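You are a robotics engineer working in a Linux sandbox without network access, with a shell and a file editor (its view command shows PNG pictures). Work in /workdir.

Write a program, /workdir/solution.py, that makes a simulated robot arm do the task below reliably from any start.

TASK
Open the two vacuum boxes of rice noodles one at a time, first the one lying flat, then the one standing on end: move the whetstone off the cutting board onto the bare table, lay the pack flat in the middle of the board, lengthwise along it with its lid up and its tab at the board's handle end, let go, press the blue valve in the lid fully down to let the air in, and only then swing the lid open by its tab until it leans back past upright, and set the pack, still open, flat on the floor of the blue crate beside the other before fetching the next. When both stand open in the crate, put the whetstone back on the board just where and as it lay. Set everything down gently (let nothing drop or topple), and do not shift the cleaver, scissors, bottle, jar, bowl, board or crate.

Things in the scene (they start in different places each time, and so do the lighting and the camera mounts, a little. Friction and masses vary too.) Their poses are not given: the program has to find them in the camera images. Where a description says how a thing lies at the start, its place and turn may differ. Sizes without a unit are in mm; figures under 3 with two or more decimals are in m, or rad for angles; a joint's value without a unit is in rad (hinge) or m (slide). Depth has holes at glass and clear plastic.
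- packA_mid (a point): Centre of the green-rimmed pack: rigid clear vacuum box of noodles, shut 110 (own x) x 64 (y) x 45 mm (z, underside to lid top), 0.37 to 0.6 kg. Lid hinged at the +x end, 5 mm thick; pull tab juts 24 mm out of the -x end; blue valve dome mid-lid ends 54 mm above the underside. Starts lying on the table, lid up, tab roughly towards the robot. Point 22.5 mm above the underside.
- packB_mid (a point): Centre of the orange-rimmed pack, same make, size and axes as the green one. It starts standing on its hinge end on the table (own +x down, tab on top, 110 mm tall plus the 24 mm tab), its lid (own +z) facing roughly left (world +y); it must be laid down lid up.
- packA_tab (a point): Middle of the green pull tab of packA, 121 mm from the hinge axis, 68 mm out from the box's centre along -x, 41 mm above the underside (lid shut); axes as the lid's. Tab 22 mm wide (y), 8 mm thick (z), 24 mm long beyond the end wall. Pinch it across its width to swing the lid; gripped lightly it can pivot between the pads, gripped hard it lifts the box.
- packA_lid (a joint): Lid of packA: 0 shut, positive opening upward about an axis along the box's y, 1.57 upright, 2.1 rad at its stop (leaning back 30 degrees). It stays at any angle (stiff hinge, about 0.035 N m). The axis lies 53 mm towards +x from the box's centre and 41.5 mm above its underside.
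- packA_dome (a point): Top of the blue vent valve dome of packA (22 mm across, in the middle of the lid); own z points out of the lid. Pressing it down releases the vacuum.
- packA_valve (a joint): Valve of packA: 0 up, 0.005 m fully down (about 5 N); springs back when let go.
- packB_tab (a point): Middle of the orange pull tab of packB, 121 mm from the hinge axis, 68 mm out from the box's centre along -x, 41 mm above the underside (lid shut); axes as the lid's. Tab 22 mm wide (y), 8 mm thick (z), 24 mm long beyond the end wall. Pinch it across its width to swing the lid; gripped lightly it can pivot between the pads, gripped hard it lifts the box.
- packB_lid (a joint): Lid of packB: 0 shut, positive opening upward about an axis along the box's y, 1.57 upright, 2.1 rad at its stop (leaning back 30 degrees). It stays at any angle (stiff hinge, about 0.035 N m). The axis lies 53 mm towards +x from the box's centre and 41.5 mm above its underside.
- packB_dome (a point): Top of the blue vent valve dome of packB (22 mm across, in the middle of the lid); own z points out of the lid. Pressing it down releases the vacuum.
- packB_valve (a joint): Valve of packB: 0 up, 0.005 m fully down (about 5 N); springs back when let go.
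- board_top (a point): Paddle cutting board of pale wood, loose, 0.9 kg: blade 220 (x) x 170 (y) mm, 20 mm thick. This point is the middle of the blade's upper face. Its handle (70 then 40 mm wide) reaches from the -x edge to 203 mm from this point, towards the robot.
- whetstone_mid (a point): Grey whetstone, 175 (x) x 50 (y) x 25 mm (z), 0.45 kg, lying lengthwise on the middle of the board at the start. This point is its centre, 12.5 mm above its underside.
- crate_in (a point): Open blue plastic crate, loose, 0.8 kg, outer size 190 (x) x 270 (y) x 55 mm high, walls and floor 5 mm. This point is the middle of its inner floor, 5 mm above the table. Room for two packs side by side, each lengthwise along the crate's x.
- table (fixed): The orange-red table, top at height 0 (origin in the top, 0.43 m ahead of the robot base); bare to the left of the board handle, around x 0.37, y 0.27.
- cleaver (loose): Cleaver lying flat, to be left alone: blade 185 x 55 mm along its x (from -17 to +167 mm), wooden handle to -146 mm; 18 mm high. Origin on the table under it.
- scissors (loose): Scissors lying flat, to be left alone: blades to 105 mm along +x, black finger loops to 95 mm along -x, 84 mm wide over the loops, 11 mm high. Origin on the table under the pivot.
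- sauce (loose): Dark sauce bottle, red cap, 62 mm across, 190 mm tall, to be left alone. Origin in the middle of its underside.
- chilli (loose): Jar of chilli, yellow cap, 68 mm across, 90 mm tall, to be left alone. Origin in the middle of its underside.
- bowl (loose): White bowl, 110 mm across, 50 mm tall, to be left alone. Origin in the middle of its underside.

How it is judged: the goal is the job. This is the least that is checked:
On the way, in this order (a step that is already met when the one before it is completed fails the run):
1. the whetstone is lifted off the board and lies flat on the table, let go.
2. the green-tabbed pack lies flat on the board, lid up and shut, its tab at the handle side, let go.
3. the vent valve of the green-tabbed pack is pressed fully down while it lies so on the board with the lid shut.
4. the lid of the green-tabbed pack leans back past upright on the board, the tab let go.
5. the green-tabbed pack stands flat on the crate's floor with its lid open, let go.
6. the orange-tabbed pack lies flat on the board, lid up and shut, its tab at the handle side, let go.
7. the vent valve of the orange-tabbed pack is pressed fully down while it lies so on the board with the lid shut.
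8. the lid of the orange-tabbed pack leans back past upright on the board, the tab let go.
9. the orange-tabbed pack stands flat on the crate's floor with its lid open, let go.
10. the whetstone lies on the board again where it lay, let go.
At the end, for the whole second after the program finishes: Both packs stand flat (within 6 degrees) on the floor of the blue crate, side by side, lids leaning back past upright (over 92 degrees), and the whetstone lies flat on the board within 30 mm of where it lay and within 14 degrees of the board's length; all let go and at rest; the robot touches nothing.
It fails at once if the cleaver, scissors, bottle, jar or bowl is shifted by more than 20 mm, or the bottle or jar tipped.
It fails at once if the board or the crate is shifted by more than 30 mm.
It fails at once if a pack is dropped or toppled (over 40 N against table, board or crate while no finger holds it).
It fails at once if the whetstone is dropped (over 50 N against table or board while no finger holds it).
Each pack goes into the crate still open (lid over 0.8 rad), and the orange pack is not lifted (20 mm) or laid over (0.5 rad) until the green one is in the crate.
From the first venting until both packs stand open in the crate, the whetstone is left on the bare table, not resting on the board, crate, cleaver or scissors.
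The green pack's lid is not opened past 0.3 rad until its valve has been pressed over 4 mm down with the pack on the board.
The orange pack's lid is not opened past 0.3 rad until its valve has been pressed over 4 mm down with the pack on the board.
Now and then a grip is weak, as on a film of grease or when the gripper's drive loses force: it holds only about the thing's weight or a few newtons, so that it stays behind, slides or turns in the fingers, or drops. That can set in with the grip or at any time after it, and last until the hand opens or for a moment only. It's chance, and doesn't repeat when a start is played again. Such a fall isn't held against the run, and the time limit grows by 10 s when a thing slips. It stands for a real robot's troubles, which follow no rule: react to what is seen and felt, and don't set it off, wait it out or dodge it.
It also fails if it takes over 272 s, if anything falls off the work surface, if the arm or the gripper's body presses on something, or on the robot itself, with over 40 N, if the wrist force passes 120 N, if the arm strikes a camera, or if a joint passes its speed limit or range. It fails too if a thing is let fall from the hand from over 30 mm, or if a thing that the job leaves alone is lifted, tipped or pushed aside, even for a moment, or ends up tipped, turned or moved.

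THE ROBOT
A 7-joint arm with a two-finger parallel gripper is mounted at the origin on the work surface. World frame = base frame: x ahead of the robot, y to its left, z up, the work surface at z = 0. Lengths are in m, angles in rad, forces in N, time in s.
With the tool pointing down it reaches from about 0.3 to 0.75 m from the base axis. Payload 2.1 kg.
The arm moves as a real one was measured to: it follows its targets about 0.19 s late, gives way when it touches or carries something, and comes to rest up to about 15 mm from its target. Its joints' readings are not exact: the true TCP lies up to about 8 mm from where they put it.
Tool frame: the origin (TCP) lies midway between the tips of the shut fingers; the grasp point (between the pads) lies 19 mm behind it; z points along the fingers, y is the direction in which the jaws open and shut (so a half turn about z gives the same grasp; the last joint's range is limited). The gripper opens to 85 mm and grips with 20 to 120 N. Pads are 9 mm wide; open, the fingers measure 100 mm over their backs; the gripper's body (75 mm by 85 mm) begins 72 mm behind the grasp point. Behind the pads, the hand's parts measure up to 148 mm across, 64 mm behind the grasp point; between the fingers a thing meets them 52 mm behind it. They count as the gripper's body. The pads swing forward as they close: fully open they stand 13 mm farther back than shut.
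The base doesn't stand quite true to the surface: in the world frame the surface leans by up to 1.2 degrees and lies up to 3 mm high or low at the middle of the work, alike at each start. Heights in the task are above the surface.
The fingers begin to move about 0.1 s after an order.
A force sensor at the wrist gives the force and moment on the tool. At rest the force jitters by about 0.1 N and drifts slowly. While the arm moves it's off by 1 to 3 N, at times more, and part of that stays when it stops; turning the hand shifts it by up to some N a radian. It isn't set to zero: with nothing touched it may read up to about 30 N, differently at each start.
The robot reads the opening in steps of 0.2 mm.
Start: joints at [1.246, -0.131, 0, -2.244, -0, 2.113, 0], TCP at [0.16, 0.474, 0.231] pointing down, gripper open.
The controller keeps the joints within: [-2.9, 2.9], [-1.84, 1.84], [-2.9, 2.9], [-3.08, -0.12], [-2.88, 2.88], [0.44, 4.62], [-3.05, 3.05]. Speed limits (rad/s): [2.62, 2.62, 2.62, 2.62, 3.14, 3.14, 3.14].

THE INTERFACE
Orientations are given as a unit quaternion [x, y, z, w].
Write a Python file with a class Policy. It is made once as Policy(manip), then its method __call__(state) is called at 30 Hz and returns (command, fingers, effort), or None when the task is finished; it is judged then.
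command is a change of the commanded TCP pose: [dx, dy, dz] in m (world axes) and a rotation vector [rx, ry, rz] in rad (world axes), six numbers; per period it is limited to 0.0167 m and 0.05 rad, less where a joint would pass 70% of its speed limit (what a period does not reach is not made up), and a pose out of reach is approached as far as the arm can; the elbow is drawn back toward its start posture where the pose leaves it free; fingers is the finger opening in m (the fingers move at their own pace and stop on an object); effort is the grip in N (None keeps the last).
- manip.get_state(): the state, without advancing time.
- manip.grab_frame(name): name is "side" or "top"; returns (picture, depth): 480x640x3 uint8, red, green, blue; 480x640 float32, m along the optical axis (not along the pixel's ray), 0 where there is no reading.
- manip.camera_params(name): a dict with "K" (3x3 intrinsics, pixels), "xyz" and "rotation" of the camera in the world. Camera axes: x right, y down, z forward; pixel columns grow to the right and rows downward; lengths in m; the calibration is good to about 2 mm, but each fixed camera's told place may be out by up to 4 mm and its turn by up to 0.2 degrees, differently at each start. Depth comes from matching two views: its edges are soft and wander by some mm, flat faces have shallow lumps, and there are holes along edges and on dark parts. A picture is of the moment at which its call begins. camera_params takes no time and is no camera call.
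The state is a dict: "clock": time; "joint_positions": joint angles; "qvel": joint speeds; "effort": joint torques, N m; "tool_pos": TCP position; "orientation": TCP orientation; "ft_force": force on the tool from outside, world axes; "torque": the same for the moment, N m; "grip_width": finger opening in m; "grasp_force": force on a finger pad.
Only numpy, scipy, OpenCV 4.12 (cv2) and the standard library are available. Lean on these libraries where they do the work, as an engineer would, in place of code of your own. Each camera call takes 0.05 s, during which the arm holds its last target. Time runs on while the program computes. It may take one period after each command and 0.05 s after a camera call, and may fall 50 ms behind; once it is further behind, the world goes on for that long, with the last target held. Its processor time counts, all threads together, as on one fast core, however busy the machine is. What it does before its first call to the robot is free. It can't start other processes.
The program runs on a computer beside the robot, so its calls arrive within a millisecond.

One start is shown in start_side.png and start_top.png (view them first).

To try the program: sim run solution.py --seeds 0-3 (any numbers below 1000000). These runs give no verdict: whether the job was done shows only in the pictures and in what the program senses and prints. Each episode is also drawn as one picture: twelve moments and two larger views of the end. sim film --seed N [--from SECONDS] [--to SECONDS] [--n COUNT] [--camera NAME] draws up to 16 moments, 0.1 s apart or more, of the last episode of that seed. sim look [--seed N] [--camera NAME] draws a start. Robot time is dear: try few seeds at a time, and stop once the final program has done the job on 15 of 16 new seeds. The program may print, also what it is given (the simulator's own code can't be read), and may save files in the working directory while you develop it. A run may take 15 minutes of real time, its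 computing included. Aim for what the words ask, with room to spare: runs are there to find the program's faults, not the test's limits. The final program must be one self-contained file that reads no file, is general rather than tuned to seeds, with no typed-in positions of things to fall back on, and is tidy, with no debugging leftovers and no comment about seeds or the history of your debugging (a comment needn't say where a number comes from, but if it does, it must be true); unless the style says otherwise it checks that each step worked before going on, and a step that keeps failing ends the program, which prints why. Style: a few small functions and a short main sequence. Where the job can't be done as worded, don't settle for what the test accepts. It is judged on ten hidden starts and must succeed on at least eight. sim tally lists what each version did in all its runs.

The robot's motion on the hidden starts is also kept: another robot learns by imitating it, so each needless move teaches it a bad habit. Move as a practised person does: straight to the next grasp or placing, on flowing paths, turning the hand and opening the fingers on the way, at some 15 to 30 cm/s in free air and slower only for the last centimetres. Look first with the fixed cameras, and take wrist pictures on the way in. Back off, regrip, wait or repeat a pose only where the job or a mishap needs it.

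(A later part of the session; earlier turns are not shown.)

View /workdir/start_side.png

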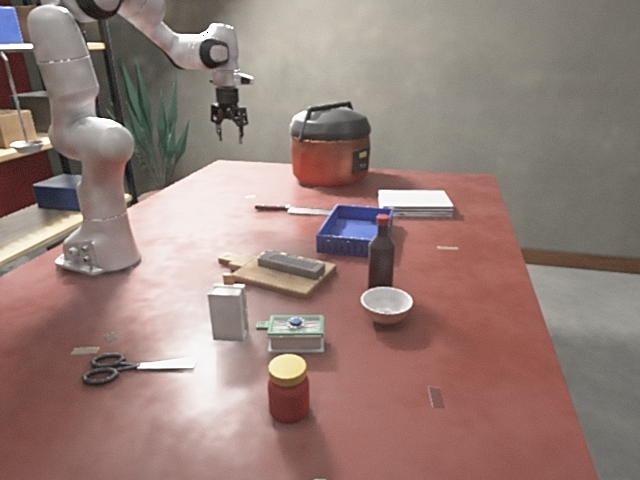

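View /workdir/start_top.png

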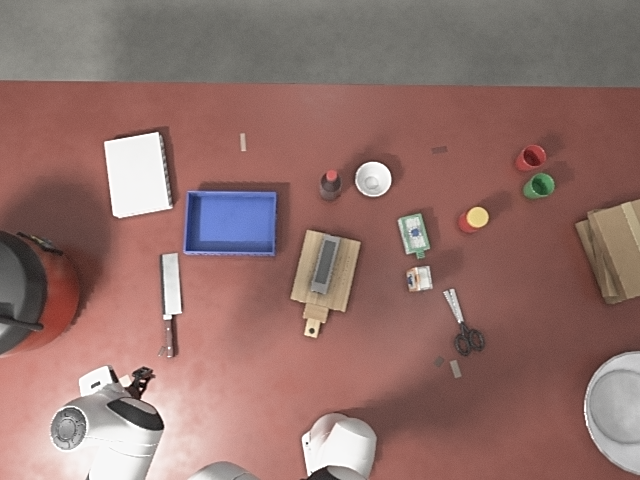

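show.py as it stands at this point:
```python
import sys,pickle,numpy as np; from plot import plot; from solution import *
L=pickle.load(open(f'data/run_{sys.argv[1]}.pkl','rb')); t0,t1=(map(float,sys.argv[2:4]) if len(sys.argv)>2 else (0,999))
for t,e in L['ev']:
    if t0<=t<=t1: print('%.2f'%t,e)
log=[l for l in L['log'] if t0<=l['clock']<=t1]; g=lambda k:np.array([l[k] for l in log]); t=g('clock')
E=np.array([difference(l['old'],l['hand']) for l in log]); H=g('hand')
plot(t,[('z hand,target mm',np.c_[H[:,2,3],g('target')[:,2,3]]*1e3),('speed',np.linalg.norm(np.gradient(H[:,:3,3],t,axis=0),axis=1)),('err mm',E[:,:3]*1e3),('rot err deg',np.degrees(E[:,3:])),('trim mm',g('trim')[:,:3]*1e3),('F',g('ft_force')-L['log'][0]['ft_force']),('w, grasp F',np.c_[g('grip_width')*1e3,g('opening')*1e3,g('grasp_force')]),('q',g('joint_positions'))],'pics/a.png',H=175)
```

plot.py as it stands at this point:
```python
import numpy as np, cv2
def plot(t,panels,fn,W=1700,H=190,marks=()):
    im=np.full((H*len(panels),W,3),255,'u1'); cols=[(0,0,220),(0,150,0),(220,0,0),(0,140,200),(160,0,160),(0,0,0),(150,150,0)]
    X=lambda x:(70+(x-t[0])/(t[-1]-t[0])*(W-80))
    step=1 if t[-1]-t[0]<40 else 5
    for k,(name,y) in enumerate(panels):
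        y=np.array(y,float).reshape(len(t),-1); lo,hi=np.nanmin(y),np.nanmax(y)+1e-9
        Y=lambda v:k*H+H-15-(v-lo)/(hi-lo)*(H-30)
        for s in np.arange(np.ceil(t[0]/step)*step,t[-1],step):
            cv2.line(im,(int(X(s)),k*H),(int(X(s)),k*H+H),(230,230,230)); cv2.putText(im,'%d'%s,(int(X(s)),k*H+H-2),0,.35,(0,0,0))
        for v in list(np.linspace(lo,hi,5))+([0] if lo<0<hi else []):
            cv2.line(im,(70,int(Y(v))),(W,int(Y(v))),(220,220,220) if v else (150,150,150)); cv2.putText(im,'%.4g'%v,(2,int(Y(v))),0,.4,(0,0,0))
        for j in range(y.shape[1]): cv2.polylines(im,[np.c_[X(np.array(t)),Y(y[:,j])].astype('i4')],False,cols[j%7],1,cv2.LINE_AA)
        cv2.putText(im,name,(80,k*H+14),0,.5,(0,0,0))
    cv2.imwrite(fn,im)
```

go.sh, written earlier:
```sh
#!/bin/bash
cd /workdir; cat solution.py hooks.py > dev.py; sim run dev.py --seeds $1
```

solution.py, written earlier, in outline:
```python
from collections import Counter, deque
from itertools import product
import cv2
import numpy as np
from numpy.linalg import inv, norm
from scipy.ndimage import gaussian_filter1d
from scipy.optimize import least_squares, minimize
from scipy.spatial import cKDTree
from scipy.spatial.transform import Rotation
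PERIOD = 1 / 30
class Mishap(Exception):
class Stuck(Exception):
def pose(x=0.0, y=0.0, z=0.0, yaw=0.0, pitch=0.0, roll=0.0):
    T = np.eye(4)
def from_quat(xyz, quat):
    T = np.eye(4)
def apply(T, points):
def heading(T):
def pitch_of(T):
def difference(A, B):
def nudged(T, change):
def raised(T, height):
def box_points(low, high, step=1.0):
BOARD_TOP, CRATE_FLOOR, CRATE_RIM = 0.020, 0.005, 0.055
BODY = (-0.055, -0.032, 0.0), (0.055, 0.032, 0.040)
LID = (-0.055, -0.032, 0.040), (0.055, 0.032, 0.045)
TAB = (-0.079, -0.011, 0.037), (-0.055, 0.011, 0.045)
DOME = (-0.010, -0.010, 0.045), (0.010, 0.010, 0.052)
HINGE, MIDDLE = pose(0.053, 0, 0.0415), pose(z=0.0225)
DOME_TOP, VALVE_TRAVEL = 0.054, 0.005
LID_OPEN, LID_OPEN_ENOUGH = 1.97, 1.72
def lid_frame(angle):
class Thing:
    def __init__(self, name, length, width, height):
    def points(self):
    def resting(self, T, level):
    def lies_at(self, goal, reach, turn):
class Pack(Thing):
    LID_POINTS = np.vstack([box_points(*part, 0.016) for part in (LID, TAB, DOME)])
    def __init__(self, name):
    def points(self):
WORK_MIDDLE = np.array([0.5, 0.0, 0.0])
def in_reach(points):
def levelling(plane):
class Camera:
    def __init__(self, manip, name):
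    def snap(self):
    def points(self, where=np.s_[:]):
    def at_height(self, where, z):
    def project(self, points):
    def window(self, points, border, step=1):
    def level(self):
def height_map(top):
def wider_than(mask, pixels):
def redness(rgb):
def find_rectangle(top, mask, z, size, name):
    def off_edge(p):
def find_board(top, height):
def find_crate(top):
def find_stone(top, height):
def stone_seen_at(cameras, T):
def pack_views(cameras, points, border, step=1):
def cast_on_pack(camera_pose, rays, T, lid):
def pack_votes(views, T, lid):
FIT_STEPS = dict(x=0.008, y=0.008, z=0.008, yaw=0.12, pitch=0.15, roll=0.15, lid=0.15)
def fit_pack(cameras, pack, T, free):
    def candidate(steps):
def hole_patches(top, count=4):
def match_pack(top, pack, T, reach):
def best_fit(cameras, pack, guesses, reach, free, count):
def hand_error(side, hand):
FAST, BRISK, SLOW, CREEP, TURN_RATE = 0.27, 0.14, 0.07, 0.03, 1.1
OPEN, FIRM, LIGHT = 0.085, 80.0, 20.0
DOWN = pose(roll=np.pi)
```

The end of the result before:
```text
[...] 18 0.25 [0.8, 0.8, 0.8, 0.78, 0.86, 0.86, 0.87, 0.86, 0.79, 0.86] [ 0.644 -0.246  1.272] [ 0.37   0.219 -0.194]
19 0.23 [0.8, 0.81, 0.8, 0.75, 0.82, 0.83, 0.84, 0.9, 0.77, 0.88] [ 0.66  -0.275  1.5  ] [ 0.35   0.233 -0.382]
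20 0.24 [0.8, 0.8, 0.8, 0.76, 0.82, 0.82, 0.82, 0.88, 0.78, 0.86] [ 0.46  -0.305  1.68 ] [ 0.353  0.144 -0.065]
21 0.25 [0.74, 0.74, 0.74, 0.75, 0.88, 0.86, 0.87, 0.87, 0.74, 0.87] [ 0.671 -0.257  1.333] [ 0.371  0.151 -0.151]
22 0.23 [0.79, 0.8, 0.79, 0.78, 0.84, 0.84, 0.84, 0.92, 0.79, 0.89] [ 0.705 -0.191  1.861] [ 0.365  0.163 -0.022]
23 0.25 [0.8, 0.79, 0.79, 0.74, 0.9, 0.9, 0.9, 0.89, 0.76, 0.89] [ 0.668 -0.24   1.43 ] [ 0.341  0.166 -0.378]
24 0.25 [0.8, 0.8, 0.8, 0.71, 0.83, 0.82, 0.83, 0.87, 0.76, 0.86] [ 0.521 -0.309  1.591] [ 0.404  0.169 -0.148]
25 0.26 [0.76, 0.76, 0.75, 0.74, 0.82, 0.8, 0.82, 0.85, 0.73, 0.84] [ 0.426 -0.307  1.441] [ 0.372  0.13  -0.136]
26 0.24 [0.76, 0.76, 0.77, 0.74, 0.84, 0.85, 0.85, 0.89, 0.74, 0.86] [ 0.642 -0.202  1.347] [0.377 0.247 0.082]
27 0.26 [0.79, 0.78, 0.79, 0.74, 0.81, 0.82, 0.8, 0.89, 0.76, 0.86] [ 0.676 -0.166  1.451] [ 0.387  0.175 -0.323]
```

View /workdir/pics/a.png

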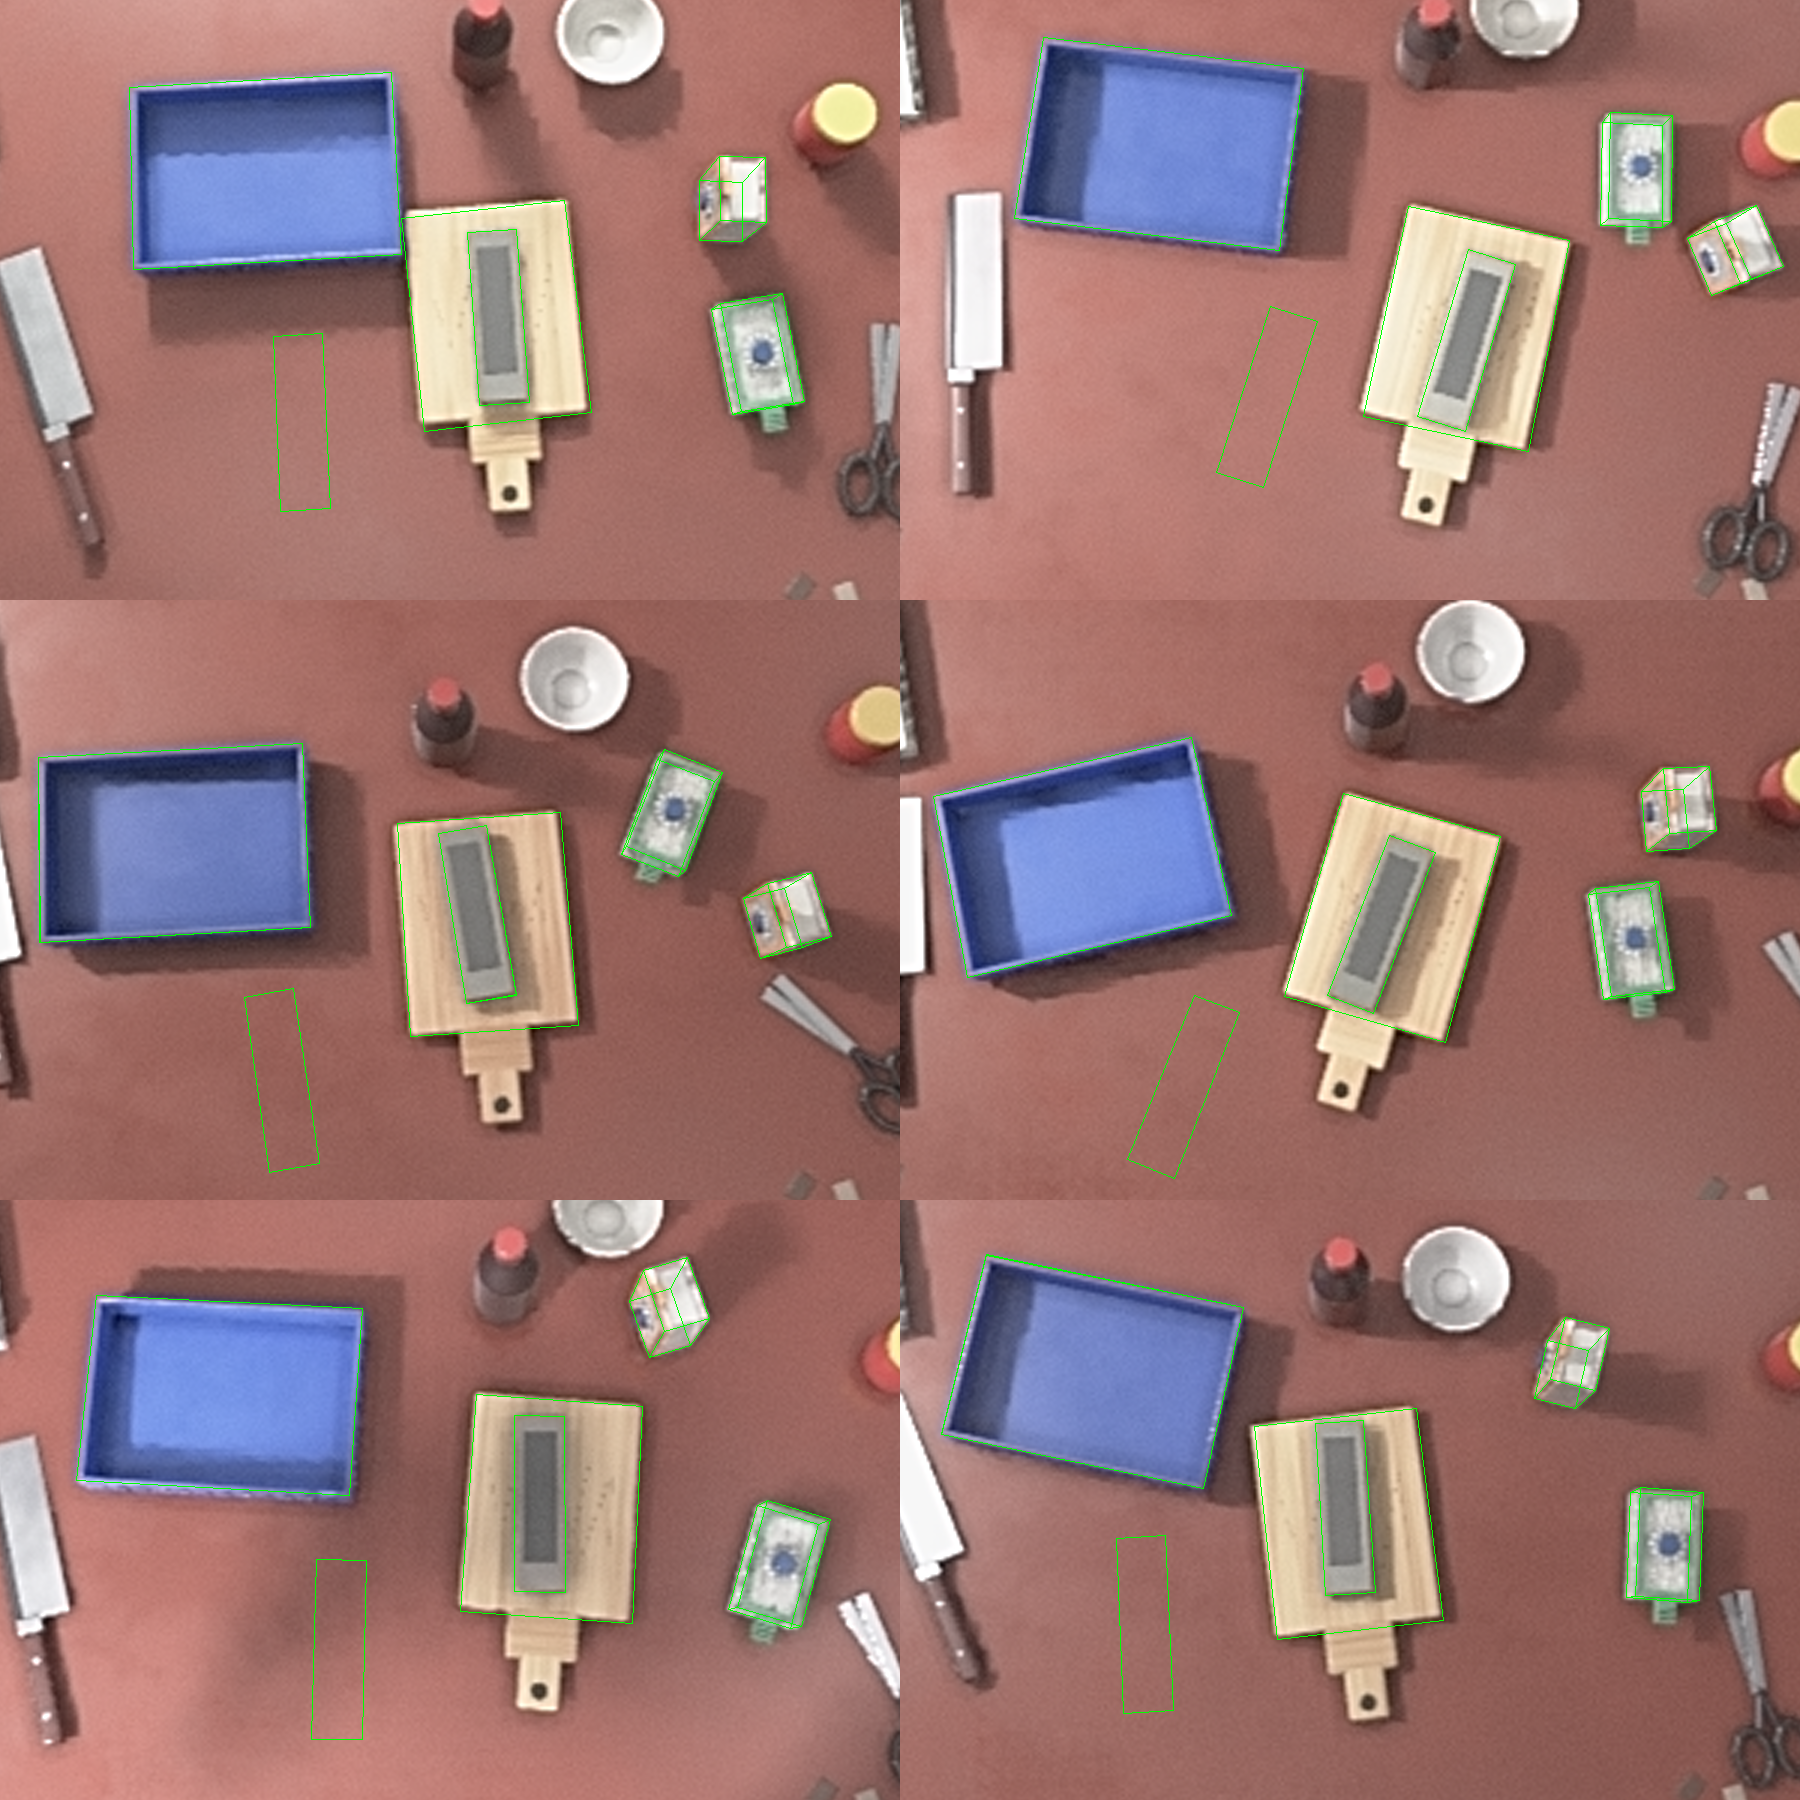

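```bash
cd /workdir; ./go.sh 2 && python3 show.py 0
```

```text
seed 2: ran (24.7 s, 0.23 s of it while the program computed)
  peaks (forces smoothed over 0.04 s; joint_speed as a share of its limit): {'wrist_N': 21.96, 'joint_speed': 0.61}
  printed:
    open lid (green pack): the green pack is not where it should be
    Traceback (most recent call last):
      File "/workdir/dev.py", line 680, in run
        yield from action(thing, *details)
      File "/workdir/dev.py", line 875, in open_lid
        self.check(pack, [self.scene.side])
        ~~~~~~~~~~^^^^^^^^^^^^^^^^^^^^^^^^^
      File "/workdir/dev.py", line 716, in check
        raise Mishap(f"the {thing.name} is not where it should be", thing)
    program.Mishap: ('the green pack is not where it should be', <program.Pack object at 0x7f79345bbcb0>)
    
    During handling of the above exception, another exception occurred:
    
    Traceback (most recent call last):
      File "/workdir/dev.py", line 933, in __call__
        try: r=super().__call__(state)
               ~~~~~~~~~~~~~~~~^^^^^^^
      File "/workdir/dev.py", line 907, in __call__
        return next(self.steps, None)
      File "/workdir/dev.py", line 684, in run
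        yield from self.recover(strayed)
      File "/workdir/dev.py", line 894, in recover
        scene.search(thing, near)
        ~~~~~~~~~~~~^^^^^^^^^^^^^
      File "/workdir/dev.py", line 648, in search
        T = best_fit(self.cameras, thing, guesses, 0.04, "x y z yaw pitch roll", 5)[0]
            ~~~~~~~~^^^^^^^^^^^^^^^^^^^^^^^^^^^^^^^^^^^^^^^^^^^^^^^^^^^^^^^^^^^^^^^
      File "/workdir/dev.py", line 354, in best_fit
        return max((fit_pack(cameras, pack, T, free) for _, T in matches[:count]), key=lambda fit: fit[2])
    ValueError: max() iterable argument is empty
    
    log 0
seed 2 drawn, picture: /workdir/pics/film_30_2.png
1 run
0.00   fit green pack ['top'] x y yaw [ 599.1 -205.     0.   -15.6   -0.     0. ] d [-0.3  0.2  0.  -4.9  0.   0. ] lid 0.00 match 0.80 cpu 0.012
0.00   fit green pack ['top'] x y yaw [ 599.2 -204.7    0.   -14.8   -0.     0. ] d [-0.2  0.5  0.   6.7  0.   0. ] lid 0.00 match 0.80 cpu 0.012
0.00   fit green pack ['top'] x y yaw [ 599.2 -204.6    0.   -15.2   -0.     0. ] d [-0.2  0.6  0.  17.   0.   0. ] lid 0.00 match 0.79 cpu 0.012
0.00   fit green pack ['side'] x y [ 594.7 -197.3    0.   -14.8   -0.     0. ] d [-4.5  7.4  0.   0.   0.   0. ] lid 0.00 match 0.76 cpu 0.008
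0.00   fit orange pack ['top'] x y yaw [ 432.5 -252.3   55.    91.1   90.     0. ] d [ 2.3 -0.4  0.   1.1  0.   0. ] lid 0.00 match 0.81 cpu 0.008
0.00   fit orange pack ['top'] x y yaw [ 432.8 -252.5   55.    91.6   90.     0. ] d [-7.6 -0.9  0.  -9.1  0.   0. ] lid 0.00 match 0.80 cpu 0.012
0.00   fit orange pack ['top'] x y yaw [ 431.8 -252.7   55.    90.1   90.     0. ] d [ 8.8 -1.2  0.  10.8  0.   0. ] lid 0.00 match 0.79 cpu 0.012
0.00   fit orange pack ['side'] x y [ 426.7 -244.8   55.    91.1   90.     0. ] d [-5.8  7.5  0.   0.   0.   0. ] lid 0.00 match 0.86 cpu 0.008
0.00   fit green pack ['top', 'side'] x y yaw [ 594.4 -197.4    0.   -15.2   -0.     0. ] d [ 0.4 -0.1  0.  -0.4  0.   0. ] lid 0.00 match 0.77 cpu 0.020
0.00   fit orange pack ['top', 'side'] x y yaw [ 427.4 -244.9   55.    91.1   90.     0. ] d [0. 0. 0. 0. 0. 0.] lid 0.00 match 0.84 cpu 0.028
0.00 STEP ('transfer', 'whetstone')
2.77   hand [-3.6  7.1 -0.1] at [0.5   0.058 0.087]
3.88   hand [-3.8  8.2 -0. ] at [0.516 0.045 0.021]
5.87   hand [-4.3  7.  -0. ] at [0.347 0.224 0.057]
7.18 STEP ('transfer', 'green pack')
9.85   hand [-1.2  8.3 -0.1] at [ 0.58  -0.174  0.064]
10.93   hand [-1.   8.2 -0. ] at [ 0.594 -0.191  0.002]
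12.87   hand [-3.2  8.6 -0.1] at [0.515 0.022 0.059]
12.87   fit green pack ['side'] x z pitch [509.   23.8  52.4 -12.    0.7  -0.1] d [-0.5  0.2  0.8  0.   0.2  0. ] lid 0.00 match 0.64 cpu 0.012
14.05 STEP ('press_valve', 'green pack')
15.05   hand [-3.9  8.2 -0.1] at [0.513 0.035 0.101]
15.05   fit green pack ['side'] x y yaw [508.   34.7  20.  -11.3  -0.    0. ] d [ 0.  -1.4  0.   0.9 -0.   0. ] lid 0.00 match 0.73 cpu 0.012
15.93 STEP ('open_lid', 'green pack')
16.70   hand [-3.4  7.7 -4. ] at [0.444 0.05  0.074]
17.38   hand [-3.8  6.5 -4.1] at [0.446 0.044 0.047]
20.60   hand [-1.6  9.2 -4.5] at [0.603 0.016 0.167]
20.60   fit green pack ['side'] x y yaw lid [612.6  50.8  20.  -74.5  -0.    0. ] d [104.6  16.1   0.  -63.2   0.    0. ] lid 1.06 match 0.26 cpu 0.052
22.88   hand [-4.2  7.9 -4.2] at [0.354 0.219 0.271]
```

View /workdir/pics/a.png

```bash
cd /workdir; sim film --seed 2 --from 15 --to 21 --n 16 --camera side
```

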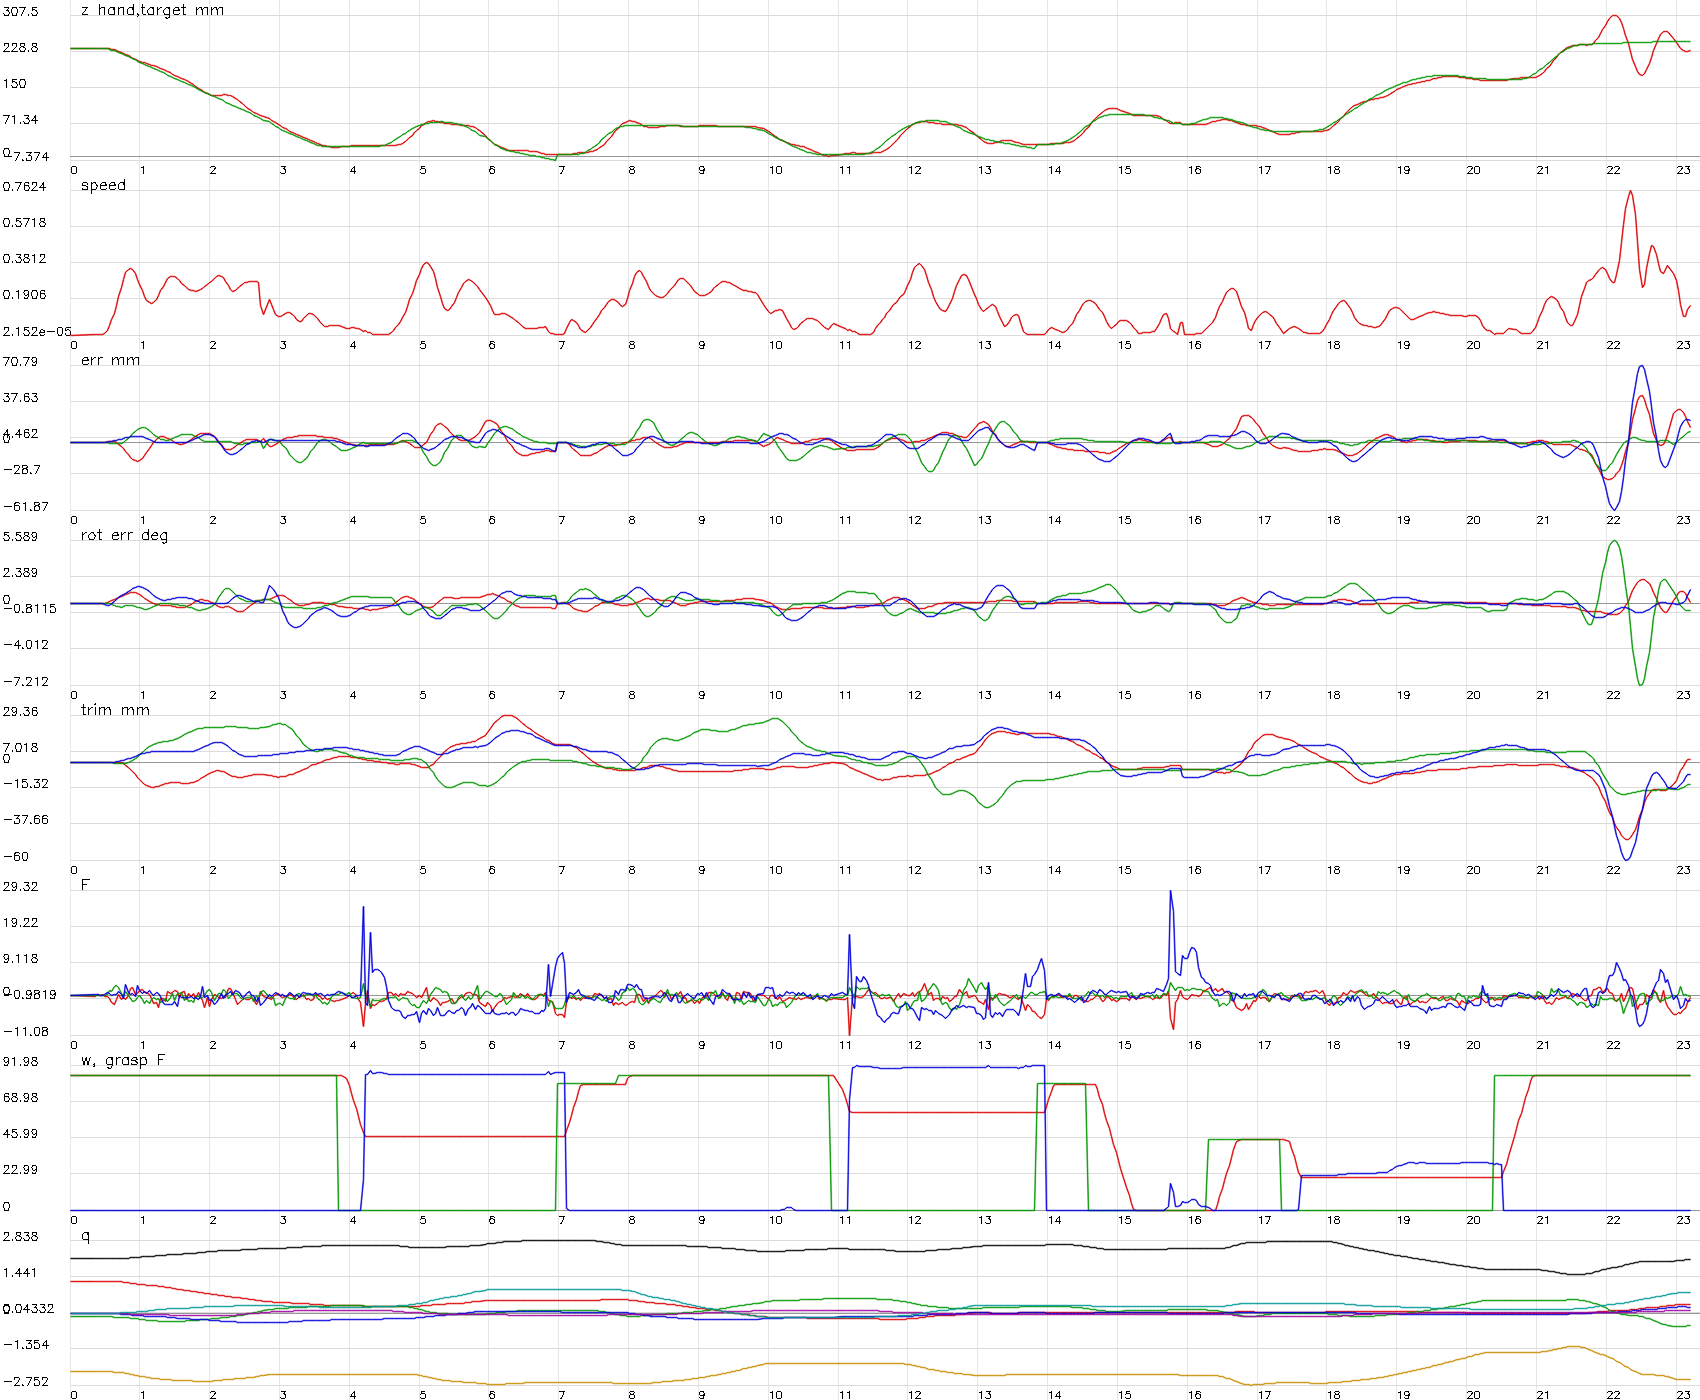

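```text
picture: /workdir/pics/part_0_2.png
```

View /workdir/pics/part_0_2.png

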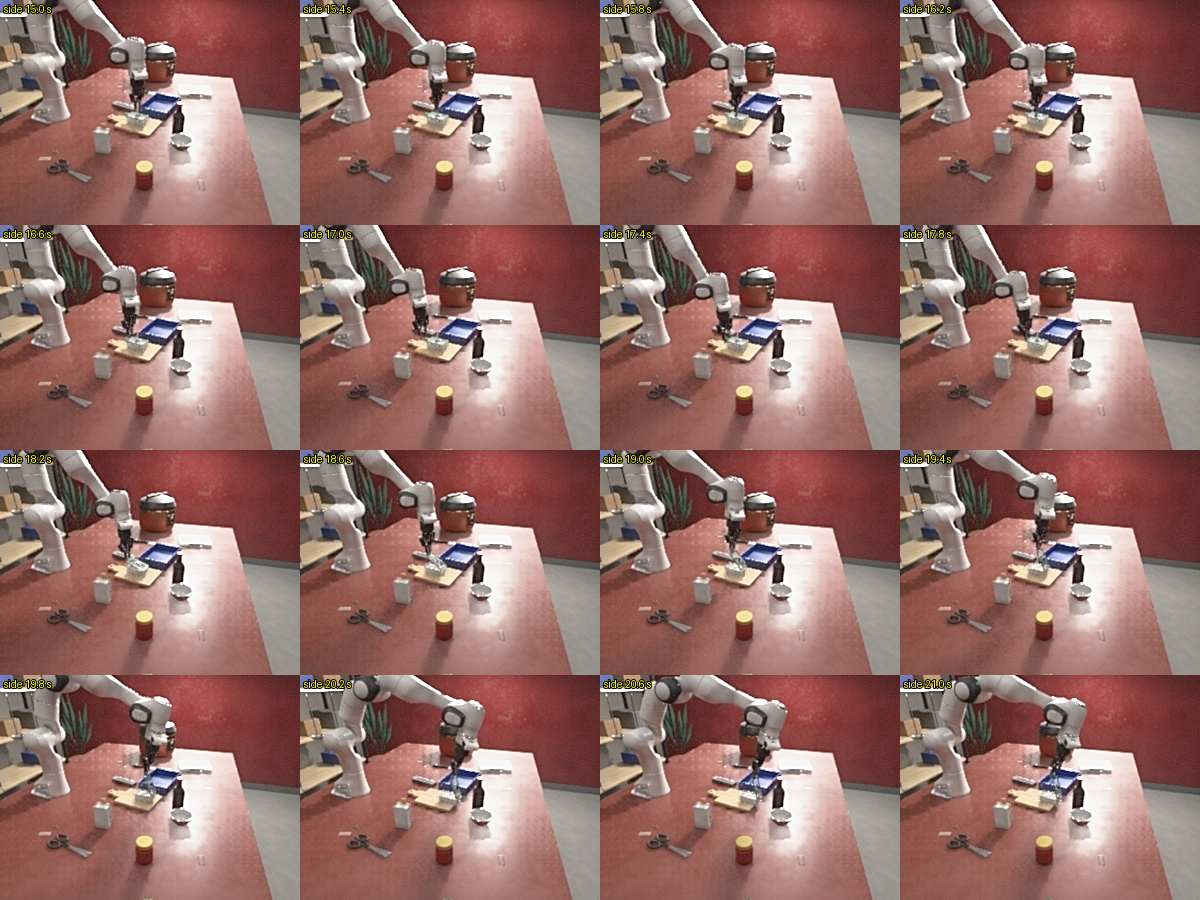

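```bash
cd /workdir; cat >> kin.py <<'E'
MASS=[4.97,.647,3.229,3.588,1.226,1.667,.736+1.0]
COM=np.array([[.004,.002,-.048],[-.003,-.029,.003],[.028,.039,-.067],[-.053,.104,.027],[-.012,.041,-.038],[.06,-.014,-.01],[.005,-.002,.125]])
INE=[.02,.015,.03,.025,.025,.004,.008]
def mass(q):
    F=frames(q); M=np.zeros((7,7))
    for i in range(7):
        c=F[i,:3,:3]@COM[i]+F[i,:3,3]; Jv=np.zeros((3,7)); Jw=np.zeros((3,7))
        Jv[:,:i+1]=np.cross(F[:i+1,:3,2],c-F[:i+1,:3,3]).T; Jw[:,:i+1]=F[:i+1,:3,2].T
        M+=MASS[i]*Jv.T@Jv+INE[i]*Jw.T@Jw
    return M
E
cat > t11.py <<'E'
import pickle,kin,sys; from solution import *; from plot import plot
np.set_printoptions(precision=3,suppress=True,linewidth=170)
def load(n,free):
    log=pickle.load(open(f'data/run_{n}.pkl','rb'))['log']; g=lambda k:np.array([l[k] for l in log]); t=g('clock'); Q=g('joint_positions'); V=g('qvel')
    l=log[0]; W=inv(nudged(l['hand'],[*-l['offset'],0,0,0])@inv(from_quat(l['tool_pos'],l['orientation'])))
    q=Q[0].copy(); C=[]; prev=from_quat(l['tool_pos'],l['orientation'])
    for l in log:
        S=W@l['sent']; d=difference(S,prev); prev=S; p,M,_=kin.fk(q); q,s=kin.ikstep(q,p+d[:3],cv2.Rodrigues(d[3:])[0]@M); C.append(q)
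    m=np.zeros(len(t),bool)
    for a,b in free: m|=(t>a)&(t<b)
    A=np.gradient(V,t,axis=0)
    return dict(t=t,Q=Q,V=V,A=A,C=np.array(C),m=m,M=np.array([kin.mass(q) for q in Q]),J=np.array([kin.fk(q)[2] for q in Q]),eff=g('effort'))
if __name__=='__main__':
  D=load(0,[(.7,2.7),(2.95,3.8),(7.3,9.8),(10,10.8),(14.1,15),(16.4,17.3),(20.9,22.8)]); t,Q,V,A,C,m=[D[k] for k in 'tQVACm']
  MA=np.einsum('nij,nj->ni',D['M'],A)
  for dl in(0.0167,.04,.06,.08,.1):
    E=np.array([np.interp(t-dl,t,C[:,j]) for j in range(7)]).T-Q; print(dl)
    for j in range(7):
        k=m&(abs(V[:,j])>.03); X=np.c_[V[k,j],np.sign(V[k,j]),MA[k,j],A[k,j],np.ones(k.sum())]; w=np.linalg.lstsq(X,E[k,j],rcond=None)[0]; print('  ',j+1,k.sum(),w.round(4),(E[k,j]-X@w).std().round(4),E[k,j].std().round(3))
  E=np.array([np.interp(t-.05,t,C[:,j]) for j in range(7)]).T-Q
  plot(t,[('q%d e, .15v'%(j+1),np.c_[E[:,j],.15*V[:,j]].clip(-.15,.15)) for j in range(7)],'pics/a.png')
E
python3 t11.py
```

View /workdir/pics/a.png

```text
0.0167
   1 215 [ 0.147  0.01   0.004  0.007 -0.006] 0.0075 0.045
   2 266 [ 0.203  0.031 -0.002  0.034 -0.011] 0.0283 0.128
   3 204 [ 0.141  0.011 -0.001  0.018  0.001] 0.0063 0.036
   4 214 [ 0.301  0.003 -0.011  0.036 -0.004] 0.05 0.19
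   5 150 [ 0.145  0.027 -0.01   0.011  0.006] 0.0066 0.043
   6 258 [ 0.219  0.016 -0.047  0.013 -0.004] 0.0178 0.085
   7 198 [ 0.168  0.036 -0.767  0.013 -0.01 ] 0.0122 0.097
0.04
   1 215 [ 0.128  0.01   0.003  0.008 -0.006] 0.0059 0.04
   2 266 [ 0.199  0.028 -0.     0.028 -0.01 ] 0.023 0.12
   3 204 [ 0.13   0.009 -0.     0.014  0.001] 0.0051 0.033
   4 214 [ 0.287  0.003 -0.008  0.03  -0.004] 0.0456 0.178
   5 150 [ 0.136  0.026 -0.007  0.009  0.006] 0.0054 0.041
   6 258 [ 0.207  0.015 -0.044  0.01  -0.004] 0.0148 0.079
   7 198 [ 0.151  0.034 -0.614  0.012 -0.01 ] 0.0098 0.089
0.06
   1 215 [ 0.112  0.009  0.003  0.008 -0.005] 0.0049 0.035
   2 266 [ 0.194  0.024  0.001  0.023 -0.009] 0.0192 0.112
   3 204 [0.119 0.008 0.    0.011 0.001] 0.0044 0.03
   4 214 [ 0.274  0.002 -0.006  0.024 -0.004] 0.0425 0.168
   5 150 [ 0.129  0.025 -0.005  0.007  0.006] 0.0045 0.039
   6 258 [ 0.195  0.014 -0.041  0.008 -0.004] 0.0127 0.073
   7 198 [ 0.136  0.033 -0.502  0.01  -0.009] 0.0084 0.082
0.08
   1 215 [ 0.095  0.009  0.002  0.008 -0.005] 0.0043 0.031
   2 266 [ 0.187  0.021  0.002  0.018 -0.009] 0.0161 0.104
   3 204 [0.107 0.007 0.001 0.008 0.001] 0.004 0.026
   4 214 [ 0.26   0.002 -0.003  0.018 -0.004] 0.0399 0.157
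   5 150 [ 0.118  0.025 -0.004  0.005  0.006] 0.004 0.037
   6 258 [ 0.182  0.013 -0.038  0.005 -0.004] 0.011 0.068
   7 198 [ 0.121  0.032 -0.426  0.008 -0.009] 0.0076 0.075
0.1
   1 215 [ 0.079  0.008  0.002  0.007 -0.004] 0.0043 0.027
   2 266 [ 0.18   0.018  0.003  0.012 -0.008] 0.0137 0.097
   3 204 [0.095 0.006 0.001 0.005 0.001] 0.0039 0.023
   4 214 [ 0.246  0.001 -0.001  0.013 -0.004] 0.0376 0.146
   5 150 [ 0.107  0.024 -0.004  0.002  0.006] 0.0038 0.034
   6 258 [ 0.167  0.013 -0.036  0.003 -0.005] 0.0099 0.062
   7 198 [ 0.104  0.031 -0.368  0.006 -0.009] 0.0074 0.068
```

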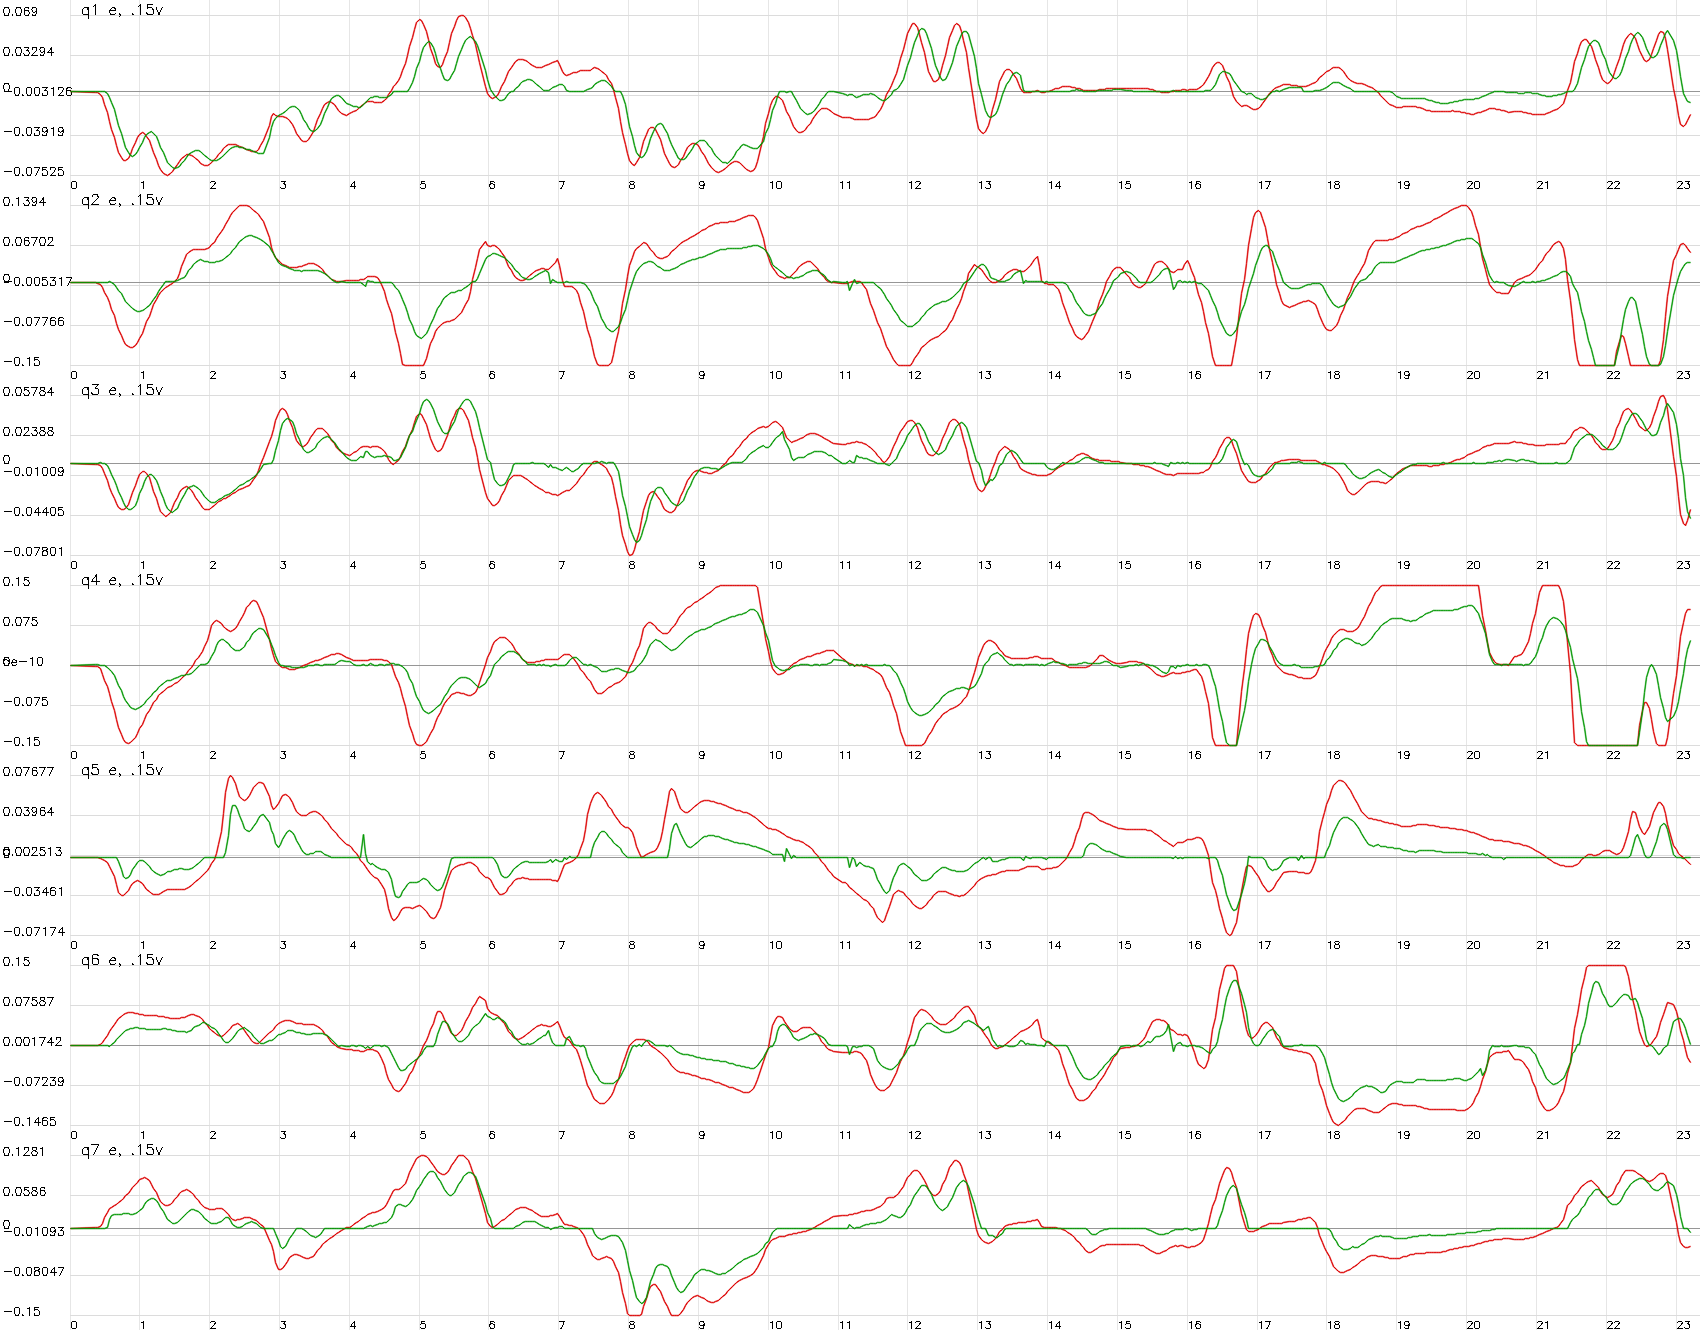

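```bash
cd /workdir; cat > t12.py <<'E'
from t11 import *
D=load(0,[(.7,2.7),(2.95,3.8),(7.3,9.8),(10,10.8),(14.1,15),(16.4,17.3),(20.9,21.55)]); t,Q,V,A,C,m=[D[k] for k in 'tQVACm']
Jf=D['J'].copy()
for i,q in enumerate(Q):
    F=kin.frames(q); p=F[-1,:3,3]+F[-1,:3,2]*.107; Jf[i,:3]=np.cross(F[:,:3,2],p-F[:,:3,3]).T
MA=np.einsum('nij,nj->ni',D['M'],A); JT=Jf.transpose(0,2,1); Gt=JT[:,:,:3]@Jf[:,:3]; Gr=JT[:,:,3:]@Jf[:,3:]
mv=lambda M,v:np.einsum('nij,nj->ni',M,v)
for dl in(.06,.08,.1,.12,.14):
    E=np.array([np.interp(t-dl,t,C[:,j]) for j in range(7)]).T-Q; print(dl)
    for j in range(7):
        k=m&(abs(V[:,j])>.03); o=[]
        for X in(np.c_[V[:,j],np.sign(V[:,j])],np.c_[V[:,j],np.sign(V[:,j]),MA[:,j],A[:,j]],np.c_[V[:,j],np.sign(V[:,j]),MA[:,j],A[:,j],np.ones(len(t)),mv(Gt,V)[:,j]]):
            X=X[k]; w=np.linalg.lstsq(X,E[k,j],rcond=None)[0]; o+=[w.round(4),(E[k,j]-X@w).std().round(4)]
        print('  ',j+1,*o)
E
python3 t12.py
```

```text
0.06
   1 [0.126 0.01 ] 0.0099 [0.122 0.011 0.001 0.011] 0.0054 [ 0.149  0.008  0.002  0.011 -0.003 -0.097] 0.0048
   2 [0.229 0.01 ] 0.0294 [0.22  0.011 0.001 0.024] 0.0111 [ 0.222  0.015 -0.001  0.026 -0.005 -0.233] 0.0066
   3 [0.116 0.009] 0.0089 [0.116 0.009 0.001 0.01 ] 0.0045 [ 0.136  0.009  0.001  0.009 -0.001 -0.06 ] 0.0041
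   4 [0.226 0.011] 0.0306 [ 0.211  0.015 -0.008  0.023] 0.0122 [ 0.242  0.013 -0.009  0.023  0.006 -0.281] 0.0105
   5 [0.137 0.027] 0.0073 [0.133 0.027 0.001 0.007] 0.0043 [ 0.13   0.026  0.004  0.007  0.006 -0.038] 0.0038
   6 [0.17  0.017] 0.0174 [ 0.169  0.018 -0.053  0.007] 0.0086 [ 0.126  0.021 -0.037  0.007 -0.007 -0.856] 0.0066
   7 [0.158 0.029] 0.017 [ 0.161  0.029 -0.667  0.01 ] 0.0082 [ 0.148  0.032 -0.609  0.01  -0.006 -0.   ] 0.0078
0.08
   1 [0.107 0.01 ] 0.0087 [0.103 0.011 0.001 0.011] 0.0047 [ 0.125  0.009  0.001  0.01  -0.002 -0.076] 0.0043
   2 [0.219 0.009] 0.025 [0.212 0.009 0.003 0.018] 0.0105 [ 0.214  0.014  0.001  0.02  -0.005 -0.233] 0.0055
   3 [0.105 0.008] 0.0075 [0.103 0.008 0.001 0.007] 0.0041 [ 0.123  0.008  0.001  0.006  0.    -0.051] 0.0037
   4 [0.21  0.012] 0.0246 [ 0.198  0.014 -0.006  0.018] 0.0111 [ 0.226  0.013 -0.006  0.018  0.005 -0.259] 0.0095
   5 [0.125 0.027] 0.0056 [ 0.122  0.027 -0.     0.005] 0.0039 [ 0.119  0.025  0.003  0.005  0.006 -0.058] 0.0033
   6 [0.158 0.016] 0.0141 [ 0.158  0.017 -0.048  0.005] 0.0078 [ 0.116  0.019 -0.032  0.005 -0.007 -0.83 ] 0.0057
   7 [0.142 0.028] 0.0141 [ 0.145  0.028 -0.586  0.008] 0.007 [ 0.133  0.03  -0.534  0.008 -0.006 -0.   ] 0.0066
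0.1
   1 [0.088 0.01 ] 0.0077 [0.084 0.011 0.    0.009] 0.0044 [ 0.1    0.009  0.001  0.01  -0.001 -0.055] 0.0043
   2 [0.208 0.007] 0.021 [0.204 0.008 0.004 0.012] 0.0105 [ 0.205  0.012  0.002  0.014 -0.006 -0.231] 0.0054
   3 [0.093 0.007] 0.0063 [0.09  0.007 0.002 0.004] 0.0039 [ 0.11   0.007  0.002  0.004  0.001 -0.043] 0.0036
   4 [0.193 0.012] 0.0195 [ 0.184  0.014 -0.004  0.013] 0.0109 [ 0.21   0.013 -0.004  0.013  0.004 -0.239] 0.0096
   5 [0.111 0.026] 0.0043 [0.11  0.026 0.    0.003] 0.0037 [ 0.107  0.025  0.004  0.003  0.006 -0.077] 0.0031
   6 [0.145 0.015] 0.0112 [ 0.145  0.016 -0.043  0.003] 0.0073 [ 0.104  0.018 -0.027  0.003 -0.007 -0.804] 0.0051
   7 [0.126 0.028] 0.0116 [ 0.129  0.027 -0.525  0.006] 0.0062 [ 0.118  0.029 -0.479  0.006 -0.005 -0.   ] 0.0059
0.12
   1 [0.069 0.01 ] 0.0069 [0.065 0.01  0.    0.008] 0.0044 [ 0.076  0.01   0.     0.008 -0.    -0.035] 0.0044
   2 [0.196 0.006] 0.0175 [0.193 0.006 0.005 0.007] 0.0104 [ 0.193  0.011  0.003  0.009 -0.006 -0.224] 0.0057
   3 [0.079 0.006] 0.0054 [0.075 0.006 0.002 0.002] 0.0038 [ 0.095  0.006  0.002  0.001  0.001 -0.039] 0.0035
   4 [0.174 0.012] 0.0153 [ 0.168  0.013 -0.002  0.009] 0.0109 [ 0.193  0.012 -0.003  0.009  0.004 -0.233] 0.0096
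   5 [0.093 0.026] 0.0037 [0.093 0.026 0.001 0.   ] 0.0037 [ 0.09   0.025  0.004  0.     0.006 -0.119] 0.0031
   6 [0.13  0.014] 0.009 [ 0.129  0.015 -0.041  0.001] 0.0071 [ 0.089  0.018 -0.025  0.001 -0.007 -0.789] 0.0049
   7 [0.109 0.027] 0.0096 [ 0.111  0.026 -0.504  0.004] 0.006 [ 0.102  0.028 -0.462  0.004 -0.004 -0.   ] 0.0057
0.14
   1 [0.049 0.009] 0.0062 [ 0.046  0.01  -0.     0.007] 0.0047 [ 0.052  0.01  -0.     0.007  0.    -0.016] 0.0047
   2 [0.182 0.004] 0.0147 [0.181 0.004 0.006 0.003] 0.0105 [ 0.181  0.009  0.004  0.005 -0.006 -0.216] 0.0061
   3 [0.064 0.005] 0.0047 [ 0.059  0.006  0.003 -0.001] 0.0038 [ 0.079  0.005  0.002 -0.001  0.002 -0.036] 0.0035
   4 [0.154 0.012] 0.0124 [ 0.151  0.013 -0.001  0.004] 0.011 [ 0.176  0.012 -0.002  0.005  0.003 -0.231] 0.0097
   5 [0.073 0.026] 0.004 [ 0.074  0.026  0.002 -0.002] 0.0037 [ 0.071  0.025  0.005 -0.002  0.006 -0.151] 0.0032
   6 [0.113 0.013] 0.0077 [ 0.112  0.015 -0.038 -0.002] 0.007 [ 0.073  0.017 -0.023 -0.002 -0.007 -0.772] 0.0049
   7 [0.092 0.026] 0.0083 [ 0.094  0.026 -0.476  0.002] 0.0061 [ 0.086  0.027 -0.439  0.002 -0.004 -0.   ] 0.0059
```

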